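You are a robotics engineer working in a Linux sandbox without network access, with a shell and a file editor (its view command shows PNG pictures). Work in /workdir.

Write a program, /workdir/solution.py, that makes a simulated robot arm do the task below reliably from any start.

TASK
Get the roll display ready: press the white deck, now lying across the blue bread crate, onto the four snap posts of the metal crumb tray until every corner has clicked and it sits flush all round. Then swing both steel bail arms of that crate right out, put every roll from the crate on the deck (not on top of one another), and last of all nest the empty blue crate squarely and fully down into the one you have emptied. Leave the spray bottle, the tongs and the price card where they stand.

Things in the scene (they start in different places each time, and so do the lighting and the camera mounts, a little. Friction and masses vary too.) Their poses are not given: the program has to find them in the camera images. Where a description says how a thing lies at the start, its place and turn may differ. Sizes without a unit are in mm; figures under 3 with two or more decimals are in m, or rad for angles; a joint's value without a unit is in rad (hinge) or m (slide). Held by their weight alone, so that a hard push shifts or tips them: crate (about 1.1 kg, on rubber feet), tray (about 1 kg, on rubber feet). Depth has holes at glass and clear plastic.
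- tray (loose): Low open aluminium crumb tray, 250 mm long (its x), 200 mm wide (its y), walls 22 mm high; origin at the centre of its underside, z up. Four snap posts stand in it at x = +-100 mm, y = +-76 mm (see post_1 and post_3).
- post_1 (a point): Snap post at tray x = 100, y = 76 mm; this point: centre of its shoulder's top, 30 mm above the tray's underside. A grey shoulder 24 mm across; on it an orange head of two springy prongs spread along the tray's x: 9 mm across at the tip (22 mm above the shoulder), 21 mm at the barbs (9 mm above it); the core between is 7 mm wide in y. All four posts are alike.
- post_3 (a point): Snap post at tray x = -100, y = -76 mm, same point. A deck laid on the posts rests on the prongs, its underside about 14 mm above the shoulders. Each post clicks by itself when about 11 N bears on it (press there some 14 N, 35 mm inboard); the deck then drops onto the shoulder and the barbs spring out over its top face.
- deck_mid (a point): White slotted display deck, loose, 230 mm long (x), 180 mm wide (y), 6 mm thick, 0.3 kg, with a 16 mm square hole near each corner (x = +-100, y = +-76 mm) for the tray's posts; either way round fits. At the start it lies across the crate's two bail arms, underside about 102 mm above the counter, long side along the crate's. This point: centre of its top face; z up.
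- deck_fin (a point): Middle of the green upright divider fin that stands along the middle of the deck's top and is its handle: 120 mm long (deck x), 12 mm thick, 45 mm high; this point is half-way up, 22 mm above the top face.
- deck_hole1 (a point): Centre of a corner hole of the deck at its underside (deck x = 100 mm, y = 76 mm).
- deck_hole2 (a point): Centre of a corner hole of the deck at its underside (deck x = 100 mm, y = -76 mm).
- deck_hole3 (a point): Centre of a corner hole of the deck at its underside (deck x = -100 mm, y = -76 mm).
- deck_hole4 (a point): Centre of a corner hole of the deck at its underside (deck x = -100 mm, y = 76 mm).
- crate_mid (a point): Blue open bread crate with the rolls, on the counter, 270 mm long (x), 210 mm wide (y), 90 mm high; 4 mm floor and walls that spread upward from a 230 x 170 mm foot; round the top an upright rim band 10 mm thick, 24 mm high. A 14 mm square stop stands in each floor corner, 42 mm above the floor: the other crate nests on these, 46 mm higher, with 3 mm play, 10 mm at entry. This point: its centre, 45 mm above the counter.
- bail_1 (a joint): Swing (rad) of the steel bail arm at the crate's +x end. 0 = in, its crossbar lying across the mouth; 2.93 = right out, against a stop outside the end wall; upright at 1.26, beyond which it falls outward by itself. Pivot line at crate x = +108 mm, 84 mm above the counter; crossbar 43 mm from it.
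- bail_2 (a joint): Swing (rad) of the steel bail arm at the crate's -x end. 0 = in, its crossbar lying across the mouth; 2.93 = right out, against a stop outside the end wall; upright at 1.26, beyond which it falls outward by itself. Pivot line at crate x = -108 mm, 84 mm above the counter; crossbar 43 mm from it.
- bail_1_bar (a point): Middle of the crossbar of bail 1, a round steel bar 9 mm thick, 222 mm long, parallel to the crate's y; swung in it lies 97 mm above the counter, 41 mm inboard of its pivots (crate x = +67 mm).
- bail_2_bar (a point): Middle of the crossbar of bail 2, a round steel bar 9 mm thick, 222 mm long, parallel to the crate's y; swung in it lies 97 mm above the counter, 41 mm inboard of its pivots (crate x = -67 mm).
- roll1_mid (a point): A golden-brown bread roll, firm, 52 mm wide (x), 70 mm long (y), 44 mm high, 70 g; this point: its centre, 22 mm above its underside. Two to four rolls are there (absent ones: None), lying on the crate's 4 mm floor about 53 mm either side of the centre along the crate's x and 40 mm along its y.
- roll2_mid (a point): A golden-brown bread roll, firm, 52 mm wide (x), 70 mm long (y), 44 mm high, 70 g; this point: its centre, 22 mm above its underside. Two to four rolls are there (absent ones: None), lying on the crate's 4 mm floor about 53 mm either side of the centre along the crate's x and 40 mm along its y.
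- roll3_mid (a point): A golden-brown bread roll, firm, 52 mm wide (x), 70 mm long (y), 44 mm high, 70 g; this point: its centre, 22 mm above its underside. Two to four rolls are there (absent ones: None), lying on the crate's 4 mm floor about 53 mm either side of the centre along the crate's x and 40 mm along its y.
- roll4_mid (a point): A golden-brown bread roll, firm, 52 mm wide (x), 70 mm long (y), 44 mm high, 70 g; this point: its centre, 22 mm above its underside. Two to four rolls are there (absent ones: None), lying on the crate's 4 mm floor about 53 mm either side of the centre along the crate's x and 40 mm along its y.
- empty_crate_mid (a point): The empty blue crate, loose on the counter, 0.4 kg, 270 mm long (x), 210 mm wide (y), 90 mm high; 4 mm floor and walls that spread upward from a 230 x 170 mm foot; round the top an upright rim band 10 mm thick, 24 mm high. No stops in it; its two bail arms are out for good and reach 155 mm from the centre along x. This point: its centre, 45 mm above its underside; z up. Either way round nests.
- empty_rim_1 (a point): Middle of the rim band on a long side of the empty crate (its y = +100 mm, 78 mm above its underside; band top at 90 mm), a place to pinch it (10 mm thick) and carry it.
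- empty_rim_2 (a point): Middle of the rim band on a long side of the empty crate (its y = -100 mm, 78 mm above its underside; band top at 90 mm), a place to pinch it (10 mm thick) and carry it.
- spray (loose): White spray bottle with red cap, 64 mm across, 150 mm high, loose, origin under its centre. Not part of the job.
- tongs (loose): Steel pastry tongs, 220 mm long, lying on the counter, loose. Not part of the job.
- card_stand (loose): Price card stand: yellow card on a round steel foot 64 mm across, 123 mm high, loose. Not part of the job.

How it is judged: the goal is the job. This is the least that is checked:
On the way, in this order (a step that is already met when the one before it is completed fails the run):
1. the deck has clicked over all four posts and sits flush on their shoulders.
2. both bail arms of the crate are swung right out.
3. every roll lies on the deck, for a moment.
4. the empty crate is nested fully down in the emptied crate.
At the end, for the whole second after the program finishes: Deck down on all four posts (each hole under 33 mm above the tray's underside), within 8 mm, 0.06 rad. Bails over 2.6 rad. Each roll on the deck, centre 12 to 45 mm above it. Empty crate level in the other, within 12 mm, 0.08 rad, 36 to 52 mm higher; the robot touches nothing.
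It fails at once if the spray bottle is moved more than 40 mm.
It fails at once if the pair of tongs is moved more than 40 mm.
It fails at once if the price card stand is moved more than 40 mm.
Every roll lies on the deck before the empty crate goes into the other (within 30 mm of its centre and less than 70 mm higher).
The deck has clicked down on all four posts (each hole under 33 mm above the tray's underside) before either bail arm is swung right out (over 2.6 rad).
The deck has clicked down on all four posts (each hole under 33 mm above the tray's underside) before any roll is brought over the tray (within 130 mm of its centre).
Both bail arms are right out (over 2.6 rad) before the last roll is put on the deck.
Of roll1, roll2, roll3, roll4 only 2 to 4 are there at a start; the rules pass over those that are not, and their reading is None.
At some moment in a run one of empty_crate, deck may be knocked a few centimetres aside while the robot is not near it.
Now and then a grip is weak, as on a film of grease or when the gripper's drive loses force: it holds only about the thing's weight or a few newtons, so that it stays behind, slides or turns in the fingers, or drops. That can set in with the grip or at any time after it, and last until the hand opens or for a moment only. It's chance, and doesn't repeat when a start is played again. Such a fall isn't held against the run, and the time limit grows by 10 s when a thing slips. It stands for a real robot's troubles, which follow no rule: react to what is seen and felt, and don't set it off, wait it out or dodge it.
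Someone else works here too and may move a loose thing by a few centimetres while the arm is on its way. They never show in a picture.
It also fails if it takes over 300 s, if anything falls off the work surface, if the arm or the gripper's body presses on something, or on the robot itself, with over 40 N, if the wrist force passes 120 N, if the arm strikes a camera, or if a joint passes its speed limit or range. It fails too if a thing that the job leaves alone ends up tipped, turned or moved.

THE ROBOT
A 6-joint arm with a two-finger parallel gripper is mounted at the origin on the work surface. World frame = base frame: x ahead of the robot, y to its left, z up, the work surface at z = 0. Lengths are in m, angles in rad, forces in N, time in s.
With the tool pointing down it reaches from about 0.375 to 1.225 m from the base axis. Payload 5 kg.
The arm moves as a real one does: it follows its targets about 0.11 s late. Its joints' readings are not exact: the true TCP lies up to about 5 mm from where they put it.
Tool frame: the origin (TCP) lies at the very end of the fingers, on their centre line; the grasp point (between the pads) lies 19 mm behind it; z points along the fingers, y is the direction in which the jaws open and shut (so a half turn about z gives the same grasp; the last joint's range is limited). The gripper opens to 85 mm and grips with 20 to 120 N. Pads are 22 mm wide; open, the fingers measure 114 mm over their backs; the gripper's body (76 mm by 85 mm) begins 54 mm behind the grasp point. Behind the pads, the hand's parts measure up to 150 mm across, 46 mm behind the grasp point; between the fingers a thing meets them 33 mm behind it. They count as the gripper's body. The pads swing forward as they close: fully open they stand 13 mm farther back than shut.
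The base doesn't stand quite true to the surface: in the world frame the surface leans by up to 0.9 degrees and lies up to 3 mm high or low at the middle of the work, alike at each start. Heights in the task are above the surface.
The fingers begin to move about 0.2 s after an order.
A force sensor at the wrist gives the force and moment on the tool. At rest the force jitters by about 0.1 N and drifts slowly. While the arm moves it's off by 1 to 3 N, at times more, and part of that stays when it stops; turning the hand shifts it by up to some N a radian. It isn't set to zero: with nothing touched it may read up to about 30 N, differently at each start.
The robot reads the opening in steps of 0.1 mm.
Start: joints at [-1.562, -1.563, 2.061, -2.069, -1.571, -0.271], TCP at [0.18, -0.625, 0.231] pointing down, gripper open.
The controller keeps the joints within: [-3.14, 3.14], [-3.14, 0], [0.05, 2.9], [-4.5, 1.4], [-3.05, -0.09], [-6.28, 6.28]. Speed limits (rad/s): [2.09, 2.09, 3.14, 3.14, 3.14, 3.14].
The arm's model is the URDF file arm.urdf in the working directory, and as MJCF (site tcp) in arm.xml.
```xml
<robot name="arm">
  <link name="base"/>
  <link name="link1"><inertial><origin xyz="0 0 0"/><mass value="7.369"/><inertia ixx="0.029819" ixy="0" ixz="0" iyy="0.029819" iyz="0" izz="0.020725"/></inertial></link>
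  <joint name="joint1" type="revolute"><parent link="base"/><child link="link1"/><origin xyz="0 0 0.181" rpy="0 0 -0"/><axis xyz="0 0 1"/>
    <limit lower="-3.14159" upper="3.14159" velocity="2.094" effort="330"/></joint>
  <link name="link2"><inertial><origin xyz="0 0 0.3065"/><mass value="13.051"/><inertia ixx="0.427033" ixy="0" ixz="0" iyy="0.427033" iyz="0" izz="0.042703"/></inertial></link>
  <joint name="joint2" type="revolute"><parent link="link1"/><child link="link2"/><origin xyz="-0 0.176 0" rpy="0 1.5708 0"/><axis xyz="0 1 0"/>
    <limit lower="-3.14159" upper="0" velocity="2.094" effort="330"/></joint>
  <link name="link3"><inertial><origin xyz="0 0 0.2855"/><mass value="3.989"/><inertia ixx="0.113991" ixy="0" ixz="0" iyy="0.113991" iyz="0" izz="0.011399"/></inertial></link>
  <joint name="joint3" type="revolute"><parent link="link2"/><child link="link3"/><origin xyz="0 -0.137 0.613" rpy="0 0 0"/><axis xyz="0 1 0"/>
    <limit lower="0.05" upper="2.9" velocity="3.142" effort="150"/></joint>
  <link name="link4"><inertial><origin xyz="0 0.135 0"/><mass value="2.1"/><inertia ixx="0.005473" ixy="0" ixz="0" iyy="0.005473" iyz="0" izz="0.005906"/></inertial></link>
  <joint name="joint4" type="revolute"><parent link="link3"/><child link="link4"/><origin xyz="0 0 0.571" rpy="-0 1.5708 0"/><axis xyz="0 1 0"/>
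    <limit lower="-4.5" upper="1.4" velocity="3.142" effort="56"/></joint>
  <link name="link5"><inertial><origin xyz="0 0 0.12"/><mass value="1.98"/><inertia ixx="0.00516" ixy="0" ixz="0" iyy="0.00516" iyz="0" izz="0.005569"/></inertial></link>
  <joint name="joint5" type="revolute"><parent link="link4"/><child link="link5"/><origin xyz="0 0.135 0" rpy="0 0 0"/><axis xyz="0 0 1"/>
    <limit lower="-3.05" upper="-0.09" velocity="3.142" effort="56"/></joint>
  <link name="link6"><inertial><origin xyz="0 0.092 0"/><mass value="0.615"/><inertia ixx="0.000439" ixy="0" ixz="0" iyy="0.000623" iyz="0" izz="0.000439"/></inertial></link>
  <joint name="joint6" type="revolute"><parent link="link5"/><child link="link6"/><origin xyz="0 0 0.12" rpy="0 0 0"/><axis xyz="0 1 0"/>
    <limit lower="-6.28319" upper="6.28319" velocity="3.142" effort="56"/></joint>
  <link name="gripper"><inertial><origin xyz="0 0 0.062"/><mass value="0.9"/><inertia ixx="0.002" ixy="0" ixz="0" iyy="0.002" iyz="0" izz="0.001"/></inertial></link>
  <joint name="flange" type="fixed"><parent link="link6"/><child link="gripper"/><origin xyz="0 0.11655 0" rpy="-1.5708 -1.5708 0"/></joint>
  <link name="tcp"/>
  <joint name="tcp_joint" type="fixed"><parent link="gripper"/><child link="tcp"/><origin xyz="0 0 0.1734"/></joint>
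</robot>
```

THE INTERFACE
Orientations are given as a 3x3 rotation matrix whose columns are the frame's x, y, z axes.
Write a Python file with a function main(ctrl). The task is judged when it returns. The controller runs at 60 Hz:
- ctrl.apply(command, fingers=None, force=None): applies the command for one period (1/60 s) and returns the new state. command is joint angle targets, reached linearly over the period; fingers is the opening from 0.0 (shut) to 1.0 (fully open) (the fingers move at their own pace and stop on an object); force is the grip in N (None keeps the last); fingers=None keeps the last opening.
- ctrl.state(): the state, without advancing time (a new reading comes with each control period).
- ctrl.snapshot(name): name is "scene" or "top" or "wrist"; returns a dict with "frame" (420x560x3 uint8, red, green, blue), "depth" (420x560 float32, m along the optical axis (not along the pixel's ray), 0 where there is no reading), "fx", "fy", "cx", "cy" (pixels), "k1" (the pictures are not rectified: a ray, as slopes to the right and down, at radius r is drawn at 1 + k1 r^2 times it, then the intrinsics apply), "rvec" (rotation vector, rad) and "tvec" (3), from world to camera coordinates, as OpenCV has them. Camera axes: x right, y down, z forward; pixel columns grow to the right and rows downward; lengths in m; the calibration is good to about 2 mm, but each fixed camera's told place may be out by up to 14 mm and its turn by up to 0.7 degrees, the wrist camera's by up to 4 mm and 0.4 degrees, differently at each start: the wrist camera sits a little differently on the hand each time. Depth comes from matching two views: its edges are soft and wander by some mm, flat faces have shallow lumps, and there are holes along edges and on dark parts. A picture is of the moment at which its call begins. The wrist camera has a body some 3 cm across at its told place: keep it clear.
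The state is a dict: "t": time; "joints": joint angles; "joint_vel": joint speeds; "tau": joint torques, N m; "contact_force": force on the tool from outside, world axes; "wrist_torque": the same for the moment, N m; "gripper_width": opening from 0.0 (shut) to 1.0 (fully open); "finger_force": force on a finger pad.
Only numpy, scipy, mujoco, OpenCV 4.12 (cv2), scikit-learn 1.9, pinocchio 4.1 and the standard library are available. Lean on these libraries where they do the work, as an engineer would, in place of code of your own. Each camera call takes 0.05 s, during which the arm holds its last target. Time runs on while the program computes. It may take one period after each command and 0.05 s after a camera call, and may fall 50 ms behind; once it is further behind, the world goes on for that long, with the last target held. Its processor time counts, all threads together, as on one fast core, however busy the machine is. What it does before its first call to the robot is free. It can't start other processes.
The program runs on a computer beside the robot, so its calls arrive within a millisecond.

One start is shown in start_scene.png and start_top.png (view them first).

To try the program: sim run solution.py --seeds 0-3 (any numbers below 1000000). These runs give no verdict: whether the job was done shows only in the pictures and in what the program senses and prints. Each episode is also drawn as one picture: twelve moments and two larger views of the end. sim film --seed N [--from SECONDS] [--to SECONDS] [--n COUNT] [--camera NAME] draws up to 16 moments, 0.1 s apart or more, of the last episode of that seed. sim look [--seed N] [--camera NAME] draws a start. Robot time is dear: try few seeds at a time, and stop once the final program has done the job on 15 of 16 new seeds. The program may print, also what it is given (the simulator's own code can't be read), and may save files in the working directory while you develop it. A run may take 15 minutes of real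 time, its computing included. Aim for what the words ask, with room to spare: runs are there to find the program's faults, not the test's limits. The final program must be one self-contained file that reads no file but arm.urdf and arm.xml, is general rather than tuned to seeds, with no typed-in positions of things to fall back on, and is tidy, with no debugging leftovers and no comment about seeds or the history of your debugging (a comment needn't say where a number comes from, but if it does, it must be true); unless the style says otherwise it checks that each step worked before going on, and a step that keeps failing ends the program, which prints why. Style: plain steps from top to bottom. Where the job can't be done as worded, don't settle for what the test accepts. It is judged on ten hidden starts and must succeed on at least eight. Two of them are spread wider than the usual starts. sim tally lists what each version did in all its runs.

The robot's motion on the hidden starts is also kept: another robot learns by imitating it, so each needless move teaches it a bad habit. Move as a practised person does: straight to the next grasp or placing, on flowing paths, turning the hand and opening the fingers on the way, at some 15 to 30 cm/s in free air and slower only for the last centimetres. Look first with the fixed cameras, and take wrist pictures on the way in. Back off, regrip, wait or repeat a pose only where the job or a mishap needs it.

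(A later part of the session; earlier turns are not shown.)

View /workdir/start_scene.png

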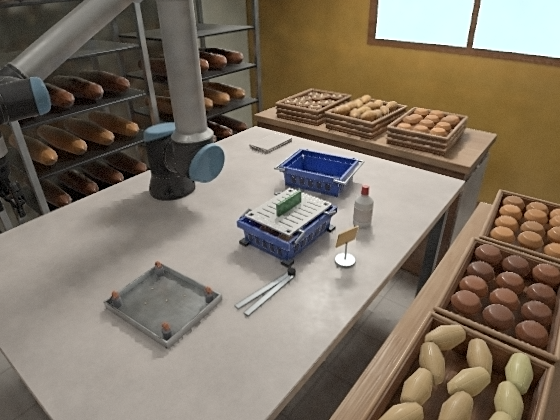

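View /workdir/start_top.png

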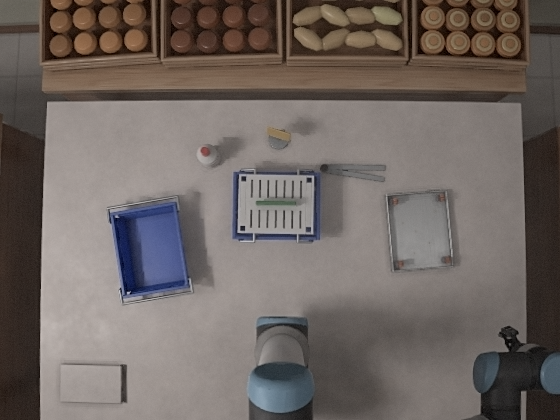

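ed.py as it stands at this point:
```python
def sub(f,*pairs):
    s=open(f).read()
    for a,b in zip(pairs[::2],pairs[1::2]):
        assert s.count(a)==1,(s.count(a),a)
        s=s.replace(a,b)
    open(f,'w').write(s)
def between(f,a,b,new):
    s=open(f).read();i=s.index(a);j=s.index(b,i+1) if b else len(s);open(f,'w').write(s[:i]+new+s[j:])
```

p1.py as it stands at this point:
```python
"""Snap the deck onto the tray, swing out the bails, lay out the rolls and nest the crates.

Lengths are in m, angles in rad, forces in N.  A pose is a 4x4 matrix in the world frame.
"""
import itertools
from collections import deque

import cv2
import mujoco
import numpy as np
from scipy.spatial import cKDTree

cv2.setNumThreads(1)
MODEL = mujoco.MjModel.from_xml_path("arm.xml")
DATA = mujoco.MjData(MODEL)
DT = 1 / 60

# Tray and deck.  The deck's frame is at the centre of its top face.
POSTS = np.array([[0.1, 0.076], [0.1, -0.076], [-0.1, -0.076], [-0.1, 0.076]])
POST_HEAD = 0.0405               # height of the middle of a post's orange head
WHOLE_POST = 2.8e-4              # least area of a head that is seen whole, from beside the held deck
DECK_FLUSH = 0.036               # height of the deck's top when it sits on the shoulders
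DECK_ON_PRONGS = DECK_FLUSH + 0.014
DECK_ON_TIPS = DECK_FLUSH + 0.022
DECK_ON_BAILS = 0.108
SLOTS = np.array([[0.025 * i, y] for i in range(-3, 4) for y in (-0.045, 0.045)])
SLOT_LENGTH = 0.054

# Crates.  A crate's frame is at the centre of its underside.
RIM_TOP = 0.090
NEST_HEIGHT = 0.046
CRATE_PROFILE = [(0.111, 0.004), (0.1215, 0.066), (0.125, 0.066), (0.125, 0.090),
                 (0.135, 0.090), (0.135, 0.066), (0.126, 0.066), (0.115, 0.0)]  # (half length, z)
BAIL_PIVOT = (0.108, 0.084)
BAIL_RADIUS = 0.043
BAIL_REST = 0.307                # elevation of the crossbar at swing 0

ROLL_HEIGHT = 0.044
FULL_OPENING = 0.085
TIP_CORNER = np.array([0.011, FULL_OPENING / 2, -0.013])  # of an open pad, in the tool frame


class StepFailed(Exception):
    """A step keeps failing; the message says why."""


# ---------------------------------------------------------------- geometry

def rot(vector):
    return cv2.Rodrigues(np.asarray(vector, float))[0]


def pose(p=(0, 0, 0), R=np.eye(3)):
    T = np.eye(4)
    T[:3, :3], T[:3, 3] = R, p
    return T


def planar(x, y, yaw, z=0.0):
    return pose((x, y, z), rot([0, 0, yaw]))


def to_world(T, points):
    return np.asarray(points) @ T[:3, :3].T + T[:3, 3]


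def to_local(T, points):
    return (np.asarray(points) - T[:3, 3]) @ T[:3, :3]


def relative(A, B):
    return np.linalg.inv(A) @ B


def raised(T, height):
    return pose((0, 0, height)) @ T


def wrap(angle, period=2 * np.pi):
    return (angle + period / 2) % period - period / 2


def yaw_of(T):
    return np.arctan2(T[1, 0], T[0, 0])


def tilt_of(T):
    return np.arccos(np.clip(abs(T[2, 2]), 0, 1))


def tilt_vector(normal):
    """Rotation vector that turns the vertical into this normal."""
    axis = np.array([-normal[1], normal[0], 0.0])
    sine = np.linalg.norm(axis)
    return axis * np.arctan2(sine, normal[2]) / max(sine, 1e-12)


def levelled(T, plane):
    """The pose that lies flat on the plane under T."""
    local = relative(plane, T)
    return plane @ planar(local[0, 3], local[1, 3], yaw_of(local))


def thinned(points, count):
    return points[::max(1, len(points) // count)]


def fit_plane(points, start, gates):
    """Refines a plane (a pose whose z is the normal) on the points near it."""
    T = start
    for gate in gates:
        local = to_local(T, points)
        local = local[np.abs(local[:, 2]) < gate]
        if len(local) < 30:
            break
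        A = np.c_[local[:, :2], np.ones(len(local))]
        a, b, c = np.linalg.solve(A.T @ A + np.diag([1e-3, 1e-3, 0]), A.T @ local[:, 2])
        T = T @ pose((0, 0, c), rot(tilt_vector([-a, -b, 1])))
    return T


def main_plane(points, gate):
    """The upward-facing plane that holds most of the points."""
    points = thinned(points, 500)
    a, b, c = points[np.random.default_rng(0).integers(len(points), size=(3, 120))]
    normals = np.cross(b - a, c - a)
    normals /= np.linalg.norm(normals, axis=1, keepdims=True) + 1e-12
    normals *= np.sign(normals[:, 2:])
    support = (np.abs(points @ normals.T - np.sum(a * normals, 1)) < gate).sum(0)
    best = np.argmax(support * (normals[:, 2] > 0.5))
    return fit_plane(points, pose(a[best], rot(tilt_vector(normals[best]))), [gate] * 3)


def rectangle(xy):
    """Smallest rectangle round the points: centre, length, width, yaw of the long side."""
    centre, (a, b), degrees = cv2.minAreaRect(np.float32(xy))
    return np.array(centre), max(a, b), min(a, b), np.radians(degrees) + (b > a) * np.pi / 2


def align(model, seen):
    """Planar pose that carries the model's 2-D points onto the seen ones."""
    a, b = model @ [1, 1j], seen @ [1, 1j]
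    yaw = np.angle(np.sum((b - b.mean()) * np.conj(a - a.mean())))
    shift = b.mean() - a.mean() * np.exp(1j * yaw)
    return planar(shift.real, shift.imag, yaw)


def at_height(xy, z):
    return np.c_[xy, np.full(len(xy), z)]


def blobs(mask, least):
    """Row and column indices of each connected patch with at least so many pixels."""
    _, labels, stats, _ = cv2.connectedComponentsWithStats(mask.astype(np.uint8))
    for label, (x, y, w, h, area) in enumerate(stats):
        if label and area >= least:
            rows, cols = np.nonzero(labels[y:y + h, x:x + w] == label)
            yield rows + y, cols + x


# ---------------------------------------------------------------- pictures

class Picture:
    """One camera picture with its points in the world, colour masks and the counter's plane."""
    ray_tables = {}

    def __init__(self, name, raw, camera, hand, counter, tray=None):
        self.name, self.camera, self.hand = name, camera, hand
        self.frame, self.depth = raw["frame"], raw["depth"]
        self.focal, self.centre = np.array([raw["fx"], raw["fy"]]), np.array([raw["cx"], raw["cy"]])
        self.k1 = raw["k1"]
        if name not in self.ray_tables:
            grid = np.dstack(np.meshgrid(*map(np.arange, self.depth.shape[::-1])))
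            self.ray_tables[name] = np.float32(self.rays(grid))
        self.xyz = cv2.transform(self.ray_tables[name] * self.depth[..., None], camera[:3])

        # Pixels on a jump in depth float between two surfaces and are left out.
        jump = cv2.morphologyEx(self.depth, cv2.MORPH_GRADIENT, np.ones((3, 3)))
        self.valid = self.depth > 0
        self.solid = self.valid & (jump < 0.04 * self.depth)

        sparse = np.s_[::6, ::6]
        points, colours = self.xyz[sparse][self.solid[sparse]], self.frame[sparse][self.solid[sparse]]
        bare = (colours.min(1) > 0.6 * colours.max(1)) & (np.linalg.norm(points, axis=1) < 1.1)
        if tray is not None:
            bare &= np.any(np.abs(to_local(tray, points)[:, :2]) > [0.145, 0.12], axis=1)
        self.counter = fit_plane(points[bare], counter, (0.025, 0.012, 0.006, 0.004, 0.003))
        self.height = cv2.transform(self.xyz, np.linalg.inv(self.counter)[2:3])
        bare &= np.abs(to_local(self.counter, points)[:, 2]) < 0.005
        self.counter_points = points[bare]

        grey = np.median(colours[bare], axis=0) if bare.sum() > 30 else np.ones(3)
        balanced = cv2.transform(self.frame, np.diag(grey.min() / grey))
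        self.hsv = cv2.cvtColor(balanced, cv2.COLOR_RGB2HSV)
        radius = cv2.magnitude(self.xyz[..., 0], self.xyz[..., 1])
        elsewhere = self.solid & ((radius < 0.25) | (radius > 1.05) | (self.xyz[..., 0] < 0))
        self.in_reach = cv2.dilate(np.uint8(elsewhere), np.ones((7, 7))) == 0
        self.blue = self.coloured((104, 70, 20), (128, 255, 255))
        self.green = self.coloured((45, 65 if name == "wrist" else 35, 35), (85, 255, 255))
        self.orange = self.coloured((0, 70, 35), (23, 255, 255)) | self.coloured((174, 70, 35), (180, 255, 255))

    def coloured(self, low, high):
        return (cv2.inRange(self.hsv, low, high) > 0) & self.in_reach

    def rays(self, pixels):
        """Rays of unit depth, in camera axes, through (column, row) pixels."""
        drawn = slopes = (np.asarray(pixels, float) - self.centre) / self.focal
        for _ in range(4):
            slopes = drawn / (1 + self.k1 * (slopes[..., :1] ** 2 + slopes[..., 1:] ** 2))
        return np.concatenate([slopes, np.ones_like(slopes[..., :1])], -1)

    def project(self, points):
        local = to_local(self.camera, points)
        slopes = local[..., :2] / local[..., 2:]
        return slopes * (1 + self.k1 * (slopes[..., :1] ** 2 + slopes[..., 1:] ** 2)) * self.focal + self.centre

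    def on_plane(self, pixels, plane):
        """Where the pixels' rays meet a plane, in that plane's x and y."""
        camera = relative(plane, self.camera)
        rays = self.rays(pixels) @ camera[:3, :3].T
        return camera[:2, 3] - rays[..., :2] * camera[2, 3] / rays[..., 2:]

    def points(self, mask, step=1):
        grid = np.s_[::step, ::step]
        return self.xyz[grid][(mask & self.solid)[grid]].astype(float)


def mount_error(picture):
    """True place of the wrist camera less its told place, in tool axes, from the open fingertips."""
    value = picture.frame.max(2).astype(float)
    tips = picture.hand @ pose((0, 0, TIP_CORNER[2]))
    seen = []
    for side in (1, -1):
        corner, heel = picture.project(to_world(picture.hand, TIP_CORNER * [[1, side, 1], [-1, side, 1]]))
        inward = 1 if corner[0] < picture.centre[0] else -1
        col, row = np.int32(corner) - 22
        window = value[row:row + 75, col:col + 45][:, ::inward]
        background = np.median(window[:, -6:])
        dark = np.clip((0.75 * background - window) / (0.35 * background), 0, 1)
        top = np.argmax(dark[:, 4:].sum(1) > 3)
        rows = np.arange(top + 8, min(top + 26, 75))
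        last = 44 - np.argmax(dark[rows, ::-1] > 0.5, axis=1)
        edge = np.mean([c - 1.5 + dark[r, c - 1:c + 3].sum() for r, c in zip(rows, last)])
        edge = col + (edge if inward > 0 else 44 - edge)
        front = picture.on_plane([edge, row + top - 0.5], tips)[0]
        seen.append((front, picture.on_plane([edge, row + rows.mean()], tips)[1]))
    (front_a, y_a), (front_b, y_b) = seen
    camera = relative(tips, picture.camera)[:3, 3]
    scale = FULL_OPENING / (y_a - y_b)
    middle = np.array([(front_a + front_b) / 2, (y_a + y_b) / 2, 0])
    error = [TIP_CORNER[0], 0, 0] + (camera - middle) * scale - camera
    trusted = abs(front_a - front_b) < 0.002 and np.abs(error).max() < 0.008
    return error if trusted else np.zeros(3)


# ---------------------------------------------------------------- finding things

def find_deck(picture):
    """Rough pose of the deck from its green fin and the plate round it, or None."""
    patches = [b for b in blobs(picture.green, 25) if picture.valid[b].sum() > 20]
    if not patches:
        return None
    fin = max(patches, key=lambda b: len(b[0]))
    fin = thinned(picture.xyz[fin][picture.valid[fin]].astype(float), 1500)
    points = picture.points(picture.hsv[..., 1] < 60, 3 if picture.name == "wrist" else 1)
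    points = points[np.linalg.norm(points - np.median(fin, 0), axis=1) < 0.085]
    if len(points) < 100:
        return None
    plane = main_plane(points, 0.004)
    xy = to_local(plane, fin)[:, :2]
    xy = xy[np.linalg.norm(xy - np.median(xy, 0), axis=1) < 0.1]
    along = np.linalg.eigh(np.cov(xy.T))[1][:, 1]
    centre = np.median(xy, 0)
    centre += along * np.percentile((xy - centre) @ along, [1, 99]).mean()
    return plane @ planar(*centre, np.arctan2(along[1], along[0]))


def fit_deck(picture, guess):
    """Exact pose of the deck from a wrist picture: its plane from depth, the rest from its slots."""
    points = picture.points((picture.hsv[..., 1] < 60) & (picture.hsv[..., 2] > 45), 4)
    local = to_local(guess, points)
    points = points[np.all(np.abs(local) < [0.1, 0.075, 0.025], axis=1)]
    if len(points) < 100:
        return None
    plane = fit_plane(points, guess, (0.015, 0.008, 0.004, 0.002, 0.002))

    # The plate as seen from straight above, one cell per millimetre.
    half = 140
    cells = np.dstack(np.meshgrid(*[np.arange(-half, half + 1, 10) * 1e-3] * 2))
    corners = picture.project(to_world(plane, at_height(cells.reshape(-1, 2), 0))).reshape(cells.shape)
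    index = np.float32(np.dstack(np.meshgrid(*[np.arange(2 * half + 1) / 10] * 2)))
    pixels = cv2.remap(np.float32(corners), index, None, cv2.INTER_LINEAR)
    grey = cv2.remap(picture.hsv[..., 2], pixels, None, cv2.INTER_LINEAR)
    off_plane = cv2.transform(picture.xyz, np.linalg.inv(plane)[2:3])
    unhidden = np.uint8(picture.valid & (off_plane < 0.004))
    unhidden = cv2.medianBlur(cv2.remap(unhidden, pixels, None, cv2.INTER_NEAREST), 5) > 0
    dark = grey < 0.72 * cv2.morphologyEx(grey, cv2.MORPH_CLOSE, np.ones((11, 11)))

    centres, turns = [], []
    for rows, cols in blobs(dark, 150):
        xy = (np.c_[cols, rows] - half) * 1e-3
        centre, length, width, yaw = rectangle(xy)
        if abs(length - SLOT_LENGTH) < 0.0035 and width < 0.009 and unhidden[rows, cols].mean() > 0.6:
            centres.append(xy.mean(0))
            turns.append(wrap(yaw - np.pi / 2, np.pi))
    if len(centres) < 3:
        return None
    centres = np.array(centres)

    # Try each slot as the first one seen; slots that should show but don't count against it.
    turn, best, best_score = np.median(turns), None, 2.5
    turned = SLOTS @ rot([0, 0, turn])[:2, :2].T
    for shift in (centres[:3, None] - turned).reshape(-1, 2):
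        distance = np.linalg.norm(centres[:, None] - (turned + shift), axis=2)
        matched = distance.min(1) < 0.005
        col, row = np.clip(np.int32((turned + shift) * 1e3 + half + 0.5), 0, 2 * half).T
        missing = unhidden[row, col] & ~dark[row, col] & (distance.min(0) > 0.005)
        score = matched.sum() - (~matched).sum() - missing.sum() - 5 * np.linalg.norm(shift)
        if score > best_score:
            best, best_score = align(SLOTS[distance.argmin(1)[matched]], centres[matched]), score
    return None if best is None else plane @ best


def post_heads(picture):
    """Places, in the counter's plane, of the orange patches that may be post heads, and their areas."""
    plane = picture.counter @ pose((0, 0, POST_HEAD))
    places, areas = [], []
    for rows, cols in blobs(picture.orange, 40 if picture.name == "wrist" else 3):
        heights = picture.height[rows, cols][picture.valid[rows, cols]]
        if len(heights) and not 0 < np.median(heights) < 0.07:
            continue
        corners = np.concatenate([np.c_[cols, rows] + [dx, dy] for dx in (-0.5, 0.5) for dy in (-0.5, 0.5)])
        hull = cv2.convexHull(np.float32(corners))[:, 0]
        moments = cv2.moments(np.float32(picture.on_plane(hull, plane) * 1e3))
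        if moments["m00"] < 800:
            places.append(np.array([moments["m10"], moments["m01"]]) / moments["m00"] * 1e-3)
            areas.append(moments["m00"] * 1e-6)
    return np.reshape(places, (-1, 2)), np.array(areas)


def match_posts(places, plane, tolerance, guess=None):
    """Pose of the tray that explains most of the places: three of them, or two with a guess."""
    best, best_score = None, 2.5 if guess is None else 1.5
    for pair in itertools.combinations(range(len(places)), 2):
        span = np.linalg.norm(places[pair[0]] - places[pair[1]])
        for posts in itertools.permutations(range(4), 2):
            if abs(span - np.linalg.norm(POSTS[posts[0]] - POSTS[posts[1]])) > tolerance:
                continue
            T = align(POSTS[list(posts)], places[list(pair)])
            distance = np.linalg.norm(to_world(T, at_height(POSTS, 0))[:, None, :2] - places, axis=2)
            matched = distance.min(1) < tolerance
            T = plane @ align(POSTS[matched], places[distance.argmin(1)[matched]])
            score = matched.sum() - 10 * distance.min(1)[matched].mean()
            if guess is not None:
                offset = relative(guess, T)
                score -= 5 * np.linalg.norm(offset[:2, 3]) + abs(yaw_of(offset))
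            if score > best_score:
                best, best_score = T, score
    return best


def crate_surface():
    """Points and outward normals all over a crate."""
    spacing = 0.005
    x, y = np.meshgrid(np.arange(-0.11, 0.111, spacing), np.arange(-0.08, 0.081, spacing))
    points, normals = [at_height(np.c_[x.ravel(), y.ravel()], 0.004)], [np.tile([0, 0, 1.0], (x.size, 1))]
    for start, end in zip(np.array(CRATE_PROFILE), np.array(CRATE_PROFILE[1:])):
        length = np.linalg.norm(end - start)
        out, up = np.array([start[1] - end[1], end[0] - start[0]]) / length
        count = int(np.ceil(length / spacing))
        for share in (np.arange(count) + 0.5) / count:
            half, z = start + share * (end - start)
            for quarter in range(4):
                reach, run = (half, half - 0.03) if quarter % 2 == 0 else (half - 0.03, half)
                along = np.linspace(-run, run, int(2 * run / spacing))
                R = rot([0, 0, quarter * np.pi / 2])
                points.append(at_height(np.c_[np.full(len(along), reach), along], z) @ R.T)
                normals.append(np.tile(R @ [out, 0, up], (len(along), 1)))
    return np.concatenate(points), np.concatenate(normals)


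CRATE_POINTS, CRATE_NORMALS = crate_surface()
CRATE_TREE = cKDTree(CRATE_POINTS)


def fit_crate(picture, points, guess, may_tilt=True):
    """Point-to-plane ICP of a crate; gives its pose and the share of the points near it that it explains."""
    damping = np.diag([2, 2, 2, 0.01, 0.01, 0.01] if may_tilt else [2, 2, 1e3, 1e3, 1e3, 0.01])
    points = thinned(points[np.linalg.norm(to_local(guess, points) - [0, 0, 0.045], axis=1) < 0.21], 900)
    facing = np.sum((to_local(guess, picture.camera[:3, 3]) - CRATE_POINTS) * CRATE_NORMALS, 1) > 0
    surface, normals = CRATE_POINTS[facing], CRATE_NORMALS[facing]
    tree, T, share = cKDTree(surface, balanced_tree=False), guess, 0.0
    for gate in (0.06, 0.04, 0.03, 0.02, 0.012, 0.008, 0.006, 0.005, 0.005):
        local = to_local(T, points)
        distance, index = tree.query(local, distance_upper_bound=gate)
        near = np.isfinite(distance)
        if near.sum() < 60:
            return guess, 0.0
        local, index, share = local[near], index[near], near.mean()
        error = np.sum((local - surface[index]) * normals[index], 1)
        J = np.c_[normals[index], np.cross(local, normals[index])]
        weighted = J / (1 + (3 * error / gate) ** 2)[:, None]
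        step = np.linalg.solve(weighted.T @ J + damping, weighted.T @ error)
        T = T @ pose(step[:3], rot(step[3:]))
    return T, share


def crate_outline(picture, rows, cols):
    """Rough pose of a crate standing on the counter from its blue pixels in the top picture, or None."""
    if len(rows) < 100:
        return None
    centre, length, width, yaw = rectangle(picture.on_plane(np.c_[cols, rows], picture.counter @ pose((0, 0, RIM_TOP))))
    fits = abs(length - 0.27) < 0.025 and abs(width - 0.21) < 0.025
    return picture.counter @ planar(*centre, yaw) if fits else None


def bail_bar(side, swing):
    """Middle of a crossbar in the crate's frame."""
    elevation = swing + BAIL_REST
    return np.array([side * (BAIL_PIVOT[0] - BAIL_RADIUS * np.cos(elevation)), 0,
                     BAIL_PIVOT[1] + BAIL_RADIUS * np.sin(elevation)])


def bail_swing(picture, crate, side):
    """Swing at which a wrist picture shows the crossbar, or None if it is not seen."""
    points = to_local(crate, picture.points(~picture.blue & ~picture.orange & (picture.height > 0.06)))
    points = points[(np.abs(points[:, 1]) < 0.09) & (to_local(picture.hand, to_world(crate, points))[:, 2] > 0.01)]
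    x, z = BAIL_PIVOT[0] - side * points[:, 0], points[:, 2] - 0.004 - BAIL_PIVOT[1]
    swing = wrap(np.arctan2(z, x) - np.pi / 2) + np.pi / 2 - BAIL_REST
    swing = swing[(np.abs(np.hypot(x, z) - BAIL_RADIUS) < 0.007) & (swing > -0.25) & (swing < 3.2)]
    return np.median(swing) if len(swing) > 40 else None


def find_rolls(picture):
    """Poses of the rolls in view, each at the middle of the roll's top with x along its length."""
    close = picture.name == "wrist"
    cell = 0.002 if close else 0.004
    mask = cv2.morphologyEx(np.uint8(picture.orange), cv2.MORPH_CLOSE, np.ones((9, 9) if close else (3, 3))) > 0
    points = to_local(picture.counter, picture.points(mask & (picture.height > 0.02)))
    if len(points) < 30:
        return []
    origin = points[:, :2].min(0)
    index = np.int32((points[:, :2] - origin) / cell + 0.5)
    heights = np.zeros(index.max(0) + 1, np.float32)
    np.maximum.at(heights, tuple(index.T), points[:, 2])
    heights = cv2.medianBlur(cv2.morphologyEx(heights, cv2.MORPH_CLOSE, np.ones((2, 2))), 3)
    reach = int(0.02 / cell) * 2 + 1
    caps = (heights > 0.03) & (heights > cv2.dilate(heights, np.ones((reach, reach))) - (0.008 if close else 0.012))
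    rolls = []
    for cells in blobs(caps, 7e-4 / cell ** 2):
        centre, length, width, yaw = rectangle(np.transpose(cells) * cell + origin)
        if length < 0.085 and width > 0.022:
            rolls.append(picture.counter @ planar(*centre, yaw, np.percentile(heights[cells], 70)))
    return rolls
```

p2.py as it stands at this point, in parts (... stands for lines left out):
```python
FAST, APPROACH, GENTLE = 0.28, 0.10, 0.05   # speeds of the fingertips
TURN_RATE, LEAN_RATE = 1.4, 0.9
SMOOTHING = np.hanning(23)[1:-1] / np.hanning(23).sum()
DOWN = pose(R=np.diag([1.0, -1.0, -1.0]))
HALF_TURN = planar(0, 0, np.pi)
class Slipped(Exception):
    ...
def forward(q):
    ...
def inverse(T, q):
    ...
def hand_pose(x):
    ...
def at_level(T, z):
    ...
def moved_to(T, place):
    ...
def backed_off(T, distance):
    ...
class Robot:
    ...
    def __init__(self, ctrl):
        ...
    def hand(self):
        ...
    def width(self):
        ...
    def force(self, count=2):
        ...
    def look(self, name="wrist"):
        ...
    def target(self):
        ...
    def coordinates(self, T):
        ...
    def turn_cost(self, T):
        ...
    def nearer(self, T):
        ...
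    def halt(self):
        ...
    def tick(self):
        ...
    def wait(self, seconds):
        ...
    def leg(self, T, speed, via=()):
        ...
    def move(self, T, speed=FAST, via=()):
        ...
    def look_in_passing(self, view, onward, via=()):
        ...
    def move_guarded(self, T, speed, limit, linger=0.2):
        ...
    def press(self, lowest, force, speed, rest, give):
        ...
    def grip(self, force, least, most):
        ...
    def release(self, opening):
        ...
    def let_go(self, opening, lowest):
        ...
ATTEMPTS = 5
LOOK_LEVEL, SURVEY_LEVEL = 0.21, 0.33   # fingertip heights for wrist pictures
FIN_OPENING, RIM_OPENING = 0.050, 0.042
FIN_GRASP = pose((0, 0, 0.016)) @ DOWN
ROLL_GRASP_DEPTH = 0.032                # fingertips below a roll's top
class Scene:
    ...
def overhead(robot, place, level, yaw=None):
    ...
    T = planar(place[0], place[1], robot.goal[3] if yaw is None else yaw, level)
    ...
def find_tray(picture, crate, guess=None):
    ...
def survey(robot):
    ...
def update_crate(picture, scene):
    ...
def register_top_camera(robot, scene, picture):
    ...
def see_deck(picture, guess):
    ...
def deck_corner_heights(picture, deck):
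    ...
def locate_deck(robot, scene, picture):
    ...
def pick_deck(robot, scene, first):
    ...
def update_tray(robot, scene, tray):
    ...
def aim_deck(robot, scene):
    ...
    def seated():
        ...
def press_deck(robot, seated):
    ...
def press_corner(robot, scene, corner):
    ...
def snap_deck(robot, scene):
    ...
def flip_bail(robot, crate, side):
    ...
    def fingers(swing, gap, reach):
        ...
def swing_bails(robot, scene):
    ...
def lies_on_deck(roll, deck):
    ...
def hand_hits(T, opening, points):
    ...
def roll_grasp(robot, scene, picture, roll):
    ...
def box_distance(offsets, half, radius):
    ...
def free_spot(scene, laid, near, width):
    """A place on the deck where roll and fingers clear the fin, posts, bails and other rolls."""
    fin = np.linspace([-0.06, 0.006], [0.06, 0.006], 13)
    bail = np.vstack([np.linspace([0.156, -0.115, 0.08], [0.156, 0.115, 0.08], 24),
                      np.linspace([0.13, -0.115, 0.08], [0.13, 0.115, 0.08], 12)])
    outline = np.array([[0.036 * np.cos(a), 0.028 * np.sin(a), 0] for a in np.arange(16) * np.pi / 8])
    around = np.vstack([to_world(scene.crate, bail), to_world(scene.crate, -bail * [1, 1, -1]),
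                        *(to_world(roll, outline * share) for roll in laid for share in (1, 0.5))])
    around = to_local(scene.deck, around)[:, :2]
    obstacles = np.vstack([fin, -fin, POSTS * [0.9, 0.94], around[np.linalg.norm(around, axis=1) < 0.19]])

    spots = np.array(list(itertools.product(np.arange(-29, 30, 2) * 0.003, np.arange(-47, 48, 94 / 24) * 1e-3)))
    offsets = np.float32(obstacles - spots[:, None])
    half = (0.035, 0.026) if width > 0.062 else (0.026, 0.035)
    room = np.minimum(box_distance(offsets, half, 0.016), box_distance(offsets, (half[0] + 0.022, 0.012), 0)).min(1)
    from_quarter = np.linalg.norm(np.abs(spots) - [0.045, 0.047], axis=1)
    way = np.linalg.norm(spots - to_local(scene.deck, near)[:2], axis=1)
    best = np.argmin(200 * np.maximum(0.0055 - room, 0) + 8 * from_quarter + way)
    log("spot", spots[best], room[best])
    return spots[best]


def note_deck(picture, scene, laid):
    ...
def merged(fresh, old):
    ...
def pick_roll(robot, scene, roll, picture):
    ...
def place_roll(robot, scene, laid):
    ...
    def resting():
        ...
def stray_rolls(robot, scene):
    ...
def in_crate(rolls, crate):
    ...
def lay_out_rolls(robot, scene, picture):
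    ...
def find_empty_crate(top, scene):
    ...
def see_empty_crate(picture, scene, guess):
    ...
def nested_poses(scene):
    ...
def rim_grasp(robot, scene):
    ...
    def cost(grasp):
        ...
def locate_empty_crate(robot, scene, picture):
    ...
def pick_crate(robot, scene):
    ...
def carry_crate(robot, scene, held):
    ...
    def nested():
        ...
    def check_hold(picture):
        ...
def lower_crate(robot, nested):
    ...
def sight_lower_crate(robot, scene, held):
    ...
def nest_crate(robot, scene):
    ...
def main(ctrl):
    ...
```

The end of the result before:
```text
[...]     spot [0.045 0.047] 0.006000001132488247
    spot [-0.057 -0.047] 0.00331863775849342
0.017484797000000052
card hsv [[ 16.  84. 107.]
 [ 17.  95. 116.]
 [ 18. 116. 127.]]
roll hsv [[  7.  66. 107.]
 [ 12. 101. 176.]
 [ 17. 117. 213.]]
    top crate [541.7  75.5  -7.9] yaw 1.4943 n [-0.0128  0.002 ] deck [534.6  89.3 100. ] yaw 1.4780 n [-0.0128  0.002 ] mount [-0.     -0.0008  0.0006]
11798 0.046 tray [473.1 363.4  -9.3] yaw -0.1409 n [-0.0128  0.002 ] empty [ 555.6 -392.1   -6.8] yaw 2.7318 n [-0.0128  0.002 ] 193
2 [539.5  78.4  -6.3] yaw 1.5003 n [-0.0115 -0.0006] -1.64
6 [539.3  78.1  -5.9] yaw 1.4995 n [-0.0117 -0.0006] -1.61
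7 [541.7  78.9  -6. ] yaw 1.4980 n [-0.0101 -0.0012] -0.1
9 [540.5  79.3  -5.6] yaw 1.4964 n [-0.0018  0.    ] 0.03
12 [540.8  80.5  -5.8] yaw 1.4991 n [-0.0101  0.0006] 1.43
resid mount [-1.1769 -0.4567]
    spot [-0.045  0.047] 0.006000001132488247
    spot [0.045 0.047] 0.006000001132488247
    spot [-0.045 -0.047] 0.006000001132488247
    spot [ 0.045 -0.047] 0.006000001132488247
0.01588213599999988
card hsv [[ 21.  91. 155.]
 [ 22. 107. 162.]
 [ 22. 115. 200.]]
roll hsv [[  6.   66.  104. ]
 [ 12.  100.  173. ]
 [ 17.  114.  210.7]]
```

```bash
cd /workdir; python - <<'E'
from ed import *
between('p1.py','def fit_plane','def main_plane','''def fit_plane(points, start, gates, trust=0.0):
    """Refines a plane (a pose whose z is the normal) on the points near it.

    Points that spread over less than `trust` leave its normal much as it was.
    """
    local = to_local(start, points)
    A, z, fit = np.c_[local[:, :2], np.ones(len(local))], local[:, 2], np.zeros(3)
    for gate in gates:
        near = np.abs(z - A @ fit) < gate
        if near.sum() < 30:
            break
        ridge = np.diag([1, 1, 0]) * (1e-3 + near.sum() * trust ** 2)
        fit = np.linalg.solve(A[near].T @ A[near] + ridge, A[near].T @ z[near])
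    return start @ pose((0, 0, fit[2]), rot(tilt_vector([-fit[0], -fit[1], 1])))


''')
sub('p1.py','(0.025, 0.012, 0.006, 0.004, 0.003))','(0.025, 0.012, 0.006, 0.004, 0.003), 0.08)')
sub('p2.py','200 * np.maximum(0.0055','600 * np.maximum(0.0055')
E
OMP_NUM_THREADS=1 python t3.py | grep -v hsv | tail -32; cat p1.py p2.py rec.py > dev.py; sim run dev.py --seeds 0-2
```

```text
9 [573.4 -84.2  -4.3] yaw 1.5910 n [-0.0091 -0.0015] 0.05
11 [574.  -83.3  -3.8] yaw 1.5864 n [-0.0095 -0.0019] -0.03
13 [573.  -84.   -4.7] yaw 1.5865 n [-0.0125  0.0058] -0.03
15 [573.  -83.4  -4.4] yaw 1.5843 n [-0.0066  0.0008] -0.02
18 [572.9 -85.3  -4.4] yaw 1.5882 n [-0.0153  0.0013] -1.67
resid mount [-0.7707  0.7709]
    spot [ 0.045 -0.047] 0.006000001132488247
    spot [-0.045  0.047] 0.006000001132488247
    spot [0.045 0.047] 0.006000001132488247
    spot [-0.057 -0.047] 0.003540420432510169
0.01684044699999998
 [ 17.  95. 116.]
 [ 18. 116. 127.]]
 [ 12. 101. 176.]
 [ 17. 117. 213.]]
    top crate [541.7  75.5  -8.2] yaw 1.4931 n [-0.0102  0.0017] deck [535.6  89.5  99.7] yaw 1.4840 n [-0.0102  0.0017] mount [-0.     -0.0008  0.0006]
11798 0.045 tray [473.  363.4  -9.4] yaw -0.1406 n [-0.0102  0.0017] empty [ 555.4 -392.3   -7.3] yaw 2.7317 n [-0.0102  0.0017] 201
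2 [539.5  78.3  -6.3] yaw 1.5004 n [-0.0113  0.0001] -1.64
6 [539.3  78.   -5.9] yaw 1.4994 n [-0.0114  0.0002] -1.61
7 [541.7  78.8  -6. ] yaw 1.4980 n [-0.0101 -0.0006] -0.1
9 [540.9  79.2  -5.8] yaw 1.4965 n [-0.0096  0.0003] 0.03
12 [540.8  80.5  -5.8] yaw 1.4991 n [-0.0101  0.001 ] 1.43
resid mount [-1.2558 -0.4978]
    spot [-0.045  0.047] 0.006000001132488247
    spot [0.045 0.047] 0.006000001132488247
    spot [-0.045 -0.047] 0.006000001132488247
    spot [ 0.045 -0.047] 0.006000001132488247
0.015995106000000092
 [ 22. 107. 162.]
 [ 22. 115. 200.]]
 [ 12. 100. 173.]
 [ 17. 114. 210.]]
seed 0: ran (51.13 s, 0.08 s of it while the program computed)
  peaks (forces smoothed over 0.04 s; joint_speed as a share of its limit): {'wrist_N': 65.29, 'joint_speed': 0.53}
  printed:
    [0.1] top crate <[574.4 -83.   -1.8] y1.414 n[-0.009 -0.001]> deck <[568.1 -96.1 106.1] y1.482 n[-0.009 -0.001]> mount [0.005, -0.001, 0.0035]
    [2.8] top shift [-0.0063, -0.0015, -0.0027] <[568.1 -84.4  -4.5] y1.421 n[-0.018 -0.002]> <[560.3 -94.6 103.1] y1.481 n[-0.018 -0.002]>
    [6.1] posts [100.0333, 321.1077, 84.6745, 361.919] [[107.0, 44.0], [509.0, 51.0], [109.0, 64.0], [477.0, 275.0]] tray <[ 517.3 -385.5   -5.3] y0.071 n[-0.013 -0.009]> was <[ 514.7 -388.6   -5. ] y0.043 n[-0.013 -0.001]> held <[ 0.1 -0.  16.2] y3.139 n[0.002 0.006]>
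    [8.2] first contact 0.0114 [0.0008, -0.0007]
    [9.0] pressed 0.0005 [0.0013, -0.0016]
    [10.1] deck <[ 1.2 -1.2 37. ] y-3.141 n[0.003 0.   ]> [0.0366, 0.0367, 0.0364, 0.0362]
    the deck sits flush on all four posts
    [17.1] bails 2.9467 2.9524 <[568.3 -81.1  -4.3] y1.423 n[-0.012 -0.007]>
    both bails are right out
    [17.1] rolls 4
    [17.1] roll grasp 1.8000 0.1595 0.0680 <[54.6 36.3 48.4] y1.500 n[0. 0.]>
    [19.0] spot [-0.045, -0.047] 0.0060
    [20.4] spot [-0.045, -0.047] 0.0060
    [23.0] roll grasp 1.2000 0.0921 0.0680 <[-51.3 -40.9  48.1] y1.551 n[0. 0.]>
    [24.6] spot [0.045, -0.047] 0.0060
    [26.0] spot [0.045, -0.047] 0.0060
    [28.5] roll grasp 1.2000 0.0905 0.0680 <[-50.1  37.8  48.5] y1.521 n[0. 0.]>
    [30.1] spot [-0.045, 0.047] 0.0060
    [31.7] spot [-0.045, 0.047] 0.0060
    [34.7] roll grasp 1.8000 0.1602 0.0680 <[ 52.1 -41.8  48.5] y1.478 n[-0.  0.]>
    [36.4] spot [0.045, 0.047] 0.0060
    [38.3] deck by posts <[ 517.8 -386.5   31.8] y-3.074 n[-0.02  -0.003]> <[ 518.4 -390.4   31.8] y-3.077 n[-0.021 -0.004]>
    [38.3] spot [0.045, 0.047] 0.0060
    [39.9] laid <[ 42.  -52.6  44.3] y-1.542 n[-0.  0.]> <[40.1 39.8 44.2] y-1.625 n[-0.  0.]> <[-45.  -53.7  44.2] y-1.625 n[-0.  0.]> <[-48.   38.6  44. ] y-1.562 n[-0.  0.]>
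    every roll lies on the deck
    [41.3] top empty <[421.6 400.1  -5.6] y2.670 n[-0.009 -0.001]> <[421.8 400.3  -6.1] y2.669 n[-0.013 -0.   ]>
    [43.0] empty crate <[414.  399.7  -7.2] y2.674 n[-0.012 -0.005]> 0.9906
    [45.0] empty crate <[413.4 399.2  35.6] y2.675 n[-0.009 -0.003]> 0.9652
    [45.0] held <[ -0.  -99.7  69.5] y3.140 n[ 0.    -0.001]>
    [46.8] empty crate <[565.9 -78.  112.3] y1.437 n[-0.017 -0.002]> 0.9875
    [46.8] held <[  0.4 -99.6  69.5] y-3.139 n[ 0.    -0.002]>
    [48.5] lowered [-0.0002, 0.0001, -0.0001]
    [49.8] empty crate <[569.8 -84.2  42.1] y1.428 n[-0.02  -0.002]> 0.9930
    [49.8] nest <[ 0.  -2.6 46.2] y0.004 n[-0.     0.001]>
    the empty crate is nested: job done
    saved 5174
seed 1: ran (46.51 s, 0.09 s of it while the program computed)
  peaks (forces smoothed over 0.04 s; joint_speed as a share of its limit): {'wrist_N': 73.07, 'joint_speed': 0.58}; upsets: ['deck knocked at 44.2 s']
  printed:
    [0.1] top crate <[ 5.141e+02 -6.640e+01 -2.000e-01] y1.709 n[-0.008 -0.007]> deck <[519.  -60.1 107.9] y1.652 n[-0.008 -0.007]> mount [0.0043, 0.0029, 0.0029]
    [2.8] top shift [0.0119, -0.0214, -0.0047] <[526.  -87.8  -4.9] y1.703 n[-0.014 -0.005]> <[527.7 -81.7 102.7] y1.645 n[-0.014 -0.005]>
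    [5.9] posts [305.8217, 280.9236] [[515.0, 53.0], [480.0, 278.0]] tray <[ 460.  -355.3   -5.8] y3.117 n[-0.011 -0.005]> was <[ 460.  -352.6   -7.7] y3.097 n[-0.012 -0.007]> held <[-0.1 -0.1 16.2] y3.138 n[0.    0.002]>
    [8.2] first contact 0.0115 [0.0007, -0.0007]
    [9.0] pressed 0.0004 [0.0007, -0.0011]
    [10.0] deck <[-1.1  1.3 36.9] y-0.003 n[-0.001 -0.   ]> [0.0365, 0.0364, 0.0362, 0.0363]
    the deck sits flush on all four posts
    [17.3] bails 2.9555 2.9467 <[526.4 -86.7  -4.5] y1.702 n[-0.009 -0.004]>
    both bails are right out
    [17.3] rolls 3
    [17.3] roll grasp 0.0000 0.0102 0.0680 <[-46.7  35.7  48.3] y-1.578 n[0. 0.]>
    [19.2] spot [-0.045, -0.047] 0.0060
    [20.6] spot [-0.045, -0.047] 0.0060
    [23.2] roll grasp 1.8000 0.1480 0.0680 <[53.4 36.9 48.5] y-1.538 n[0. 0.]>
    [24.9] spot [0.045, -0.047] 0.0060
    [26.6] spot [0.045, -0.047] 0.0060
    [29.4] roll grasp 1.8000 0.1529 0.0680 <[ 52.3 -43.3  48.1] y-1.523 n[-0.  0.]>
    [31.1] spot [-0.045, 0.047] 0.0060
    [32.8] spot [-0.045, 0.047] 0.0060
    [34.8] laid <[ 43.7 -51.6  44.1] y-1.545 n[0.    0.001]> <[-48.9  47.1  44. ] y-1.545 n[0.    0.001]> <[-46.3 -50.9  44.2] y-1.545 n[0.    0.001]>
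    every roll lies on the deck
    [36.1] top empty <[418.9 384.9  -2.2] y2.051 n[-0.008 -0.007]> <[418.7 385.5  -2.8] y2.052 n[-0.012 -0.007]>
    [38.1] empty crate <[412.  387.3  -8. ] y2.044 n[-0.009  0.007]> 0.9958
    [40.1] empty crate <[410.3 386.4  36.8] y2.043 n[0.003 0.012]> 0.9912
    [40.1] held <[ 0.  98.6 70.7] y0.001 n[-0.001  0.011]>
    [42.1] empty crate <[522.2 -81.5 111.3] y1.707 n[ 0.002 -0.   ]> 0.9922
    [42.1] held <[-0.3 98.6 70.6] y0.000 n[-0.001  0.012]>
    [43.9] lowered [-0.0002, 0.0001, -0.0012]
    [45.1] empty crate <[525.3 -87.3  41. ] y1.707 n[-0.008  0.002]> 0.9961
    [45.1] nest <[-1.1 -0.8 45.3] y0.003 n[ 0.003 -0.002]>
    the empty crate is nested: job done
    saved 37881
seed 2: ran (49.3 s, 0.08 s of it while the program computed)
  peaks (forces smoothed over 0.04 s; joint_speed as a share of its limit): {'wrist_N': 69.65, 'joint_speed': 0.57}; upsets: ['tray was moved 19 mm at 6.6 s']
  printed:
    [0.1] top crate <[639.  -30.7  10.2] y1.440 n[-0.016 -0.001]> deck <[640.9 -26.1 118.3] y1.513 n[-0.016 -0.001]> mount [0.0056, -0.0004, 0.0018]
    [3.1] top shift [-0.017, -0.001, -0.0153] <[622.  -31.7  -5.1] y1.440 n[-0.01  -0.001]> <[623.6 -27.8 102.6] y1.514 n[-0.01  -0.001]>
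    [6.4] posts [272.399, 110.7684, 277.6073, 382.9717, 57.5432, 126.7127, 364.6854, 587.9133, 419.4665] [[57.0, 17.0], [56.0, 41.0], [94.0, 52.0], [515.0, 55.0], [61.0, 59.0], [64.0, 82.0], [77.0, 147.0], [7.0, 158.0], [475.0, 278.0]] tray <[ 512.3 -347.2   -6. ] y-0.136 n[-0.014 -0.001]> was <[ 508.9 -347.9   -6.6] y-0.131 n[-0.017 -0.001]> held <[ 0.4 -0.3 15.6] y-3.138 n[ 0.002 -0.002]>
    [8.0] first contact 0.0209 [0.0003, -0.0003]
    the deck stands on the tips of the posts: aiming again
    [9.3] posts [264.2471, 162.4922, 372.5862, 87.702, 112.7992, 236.1745, 676.1935, 194.9386, 83.1063, 401.8828] [[52.0, 17.0], [53.0, 40.0], [520.0, 44.0], [90.0, 45.0], [58.0, 58.0], [62.0, 82.0], [73.0, 145.0], [3.0, 157.0], [82.0, 178.0], [474.0, 272.0]] tray <[ 529.5 -355.9   -5.9] y-0.139 n[-0.013 -0.001]> was <[ 512.3 -347.2   -6. ] y-0.136 n[-0.014 -0.001]> held <[ 0.3 -0.2 15.6] y-3.138 n[ 0.002 -0.002]>
    [11.5] first contact 0.0116 [0.0007, -0.0007]
    [12.3] pressed 0.0006 [0.0008, -0.0011]
    [13.4] deck <[ 1.2 -1.1 36.6] y-3.141 n[0.001 0.002]> [0.0366, 0.0365, 0.0367, 0.0368]
    the deck sits flush on all four posts
    [20.6] bails 2.9463 2.8709 <[624.1 -31.3  -5. ] y1.441 n[-0.01   0.001]>
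    both bails are right out
    [20.6] rolls 3
    [20.6] roll grasp 1.2000 0.1004 0.0680 <[-53.   36.5  48.2] y1.590 n[ 0. -0.]>
    [22.4] spot [-0.045, -0.047] 0.0060
    [23.9] spot [-0.045, -0.047] 0.0060
    [26.6] roll grasp 0.6000 0.0492 0.0680 <[-47.6 -43.3  48.6] y1.500 n[-0. -0.]>
    [28.3] spot [0.045, -0.047] 0.0060
    [29.7] spot [0.045, -0.047] 0.0060
    [32.6] roll grasp 2.4000 0.2008 0.0680 <[56.7 37.9 48.6] y1.488 n[-0.  0.]>
    [34.4] spot [-0.045, 0.047] 0.0060
    [36.2] spot [-0.045, 0.047] 0.0060
    [38.3] laid <[ 41.9 -49.6  44.1] y-1.440 n[-0.001  0.001]> <[-43.2  45.1  44.2] y-1.440 n[-0.001  0.001]> <[-48.3 -49.8  44.5] y-1.605 n[-0.001  0.001]>
    every roll lies on the deck
    [39.8] top empty <[416.4 286.8  -8.2] y0.520 n[-0.016 -0.001]> <[418.9 287.4  -7.9] y0.510 n[-0.016 -0.001]>
    [41.0] empty crate <[417.4 287.6  -8.5] y0.509 n[-0.01  -0.001]> 0.9937
    [43.1] empty crate <[417.3 287.5  85.2] y0.505 n[-0.012  0.004]> 0.9443
    [43.1] held <[1.000e-01 1.001e+02 6.920e+01] y-3.137 n[-0.     0.006]>
    [44.8] empty crate <[618.6 -27.4 160.7] y1.426 n[-0.016 -0.001]> 0.9569
    [44.8] held <[ 0.4 99.9 69.2] y-3.140 n[-0.     0.006]>
    [46.7] lowered [0.0001, 0.0, 0.0006]
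    [47.9] empty crate <[618.7 -31.2  41.3] y1.441 n[-0.009 -0.   ]> 0.9969
    [47.9] nest <[ 0.4  3.  46.4] y-0.001 n[ 0.001 -0.001]>
    the empty crate is nested: job done
    saved 8272
seed 0 drawn, picture: /workdir/pics/film_10_0.png
seed 1 drawn, picture: /workdir/pics/film_10_1.png
seed 2 drawn, picture: /workdir/pics/film_10_2.png
3 run
```

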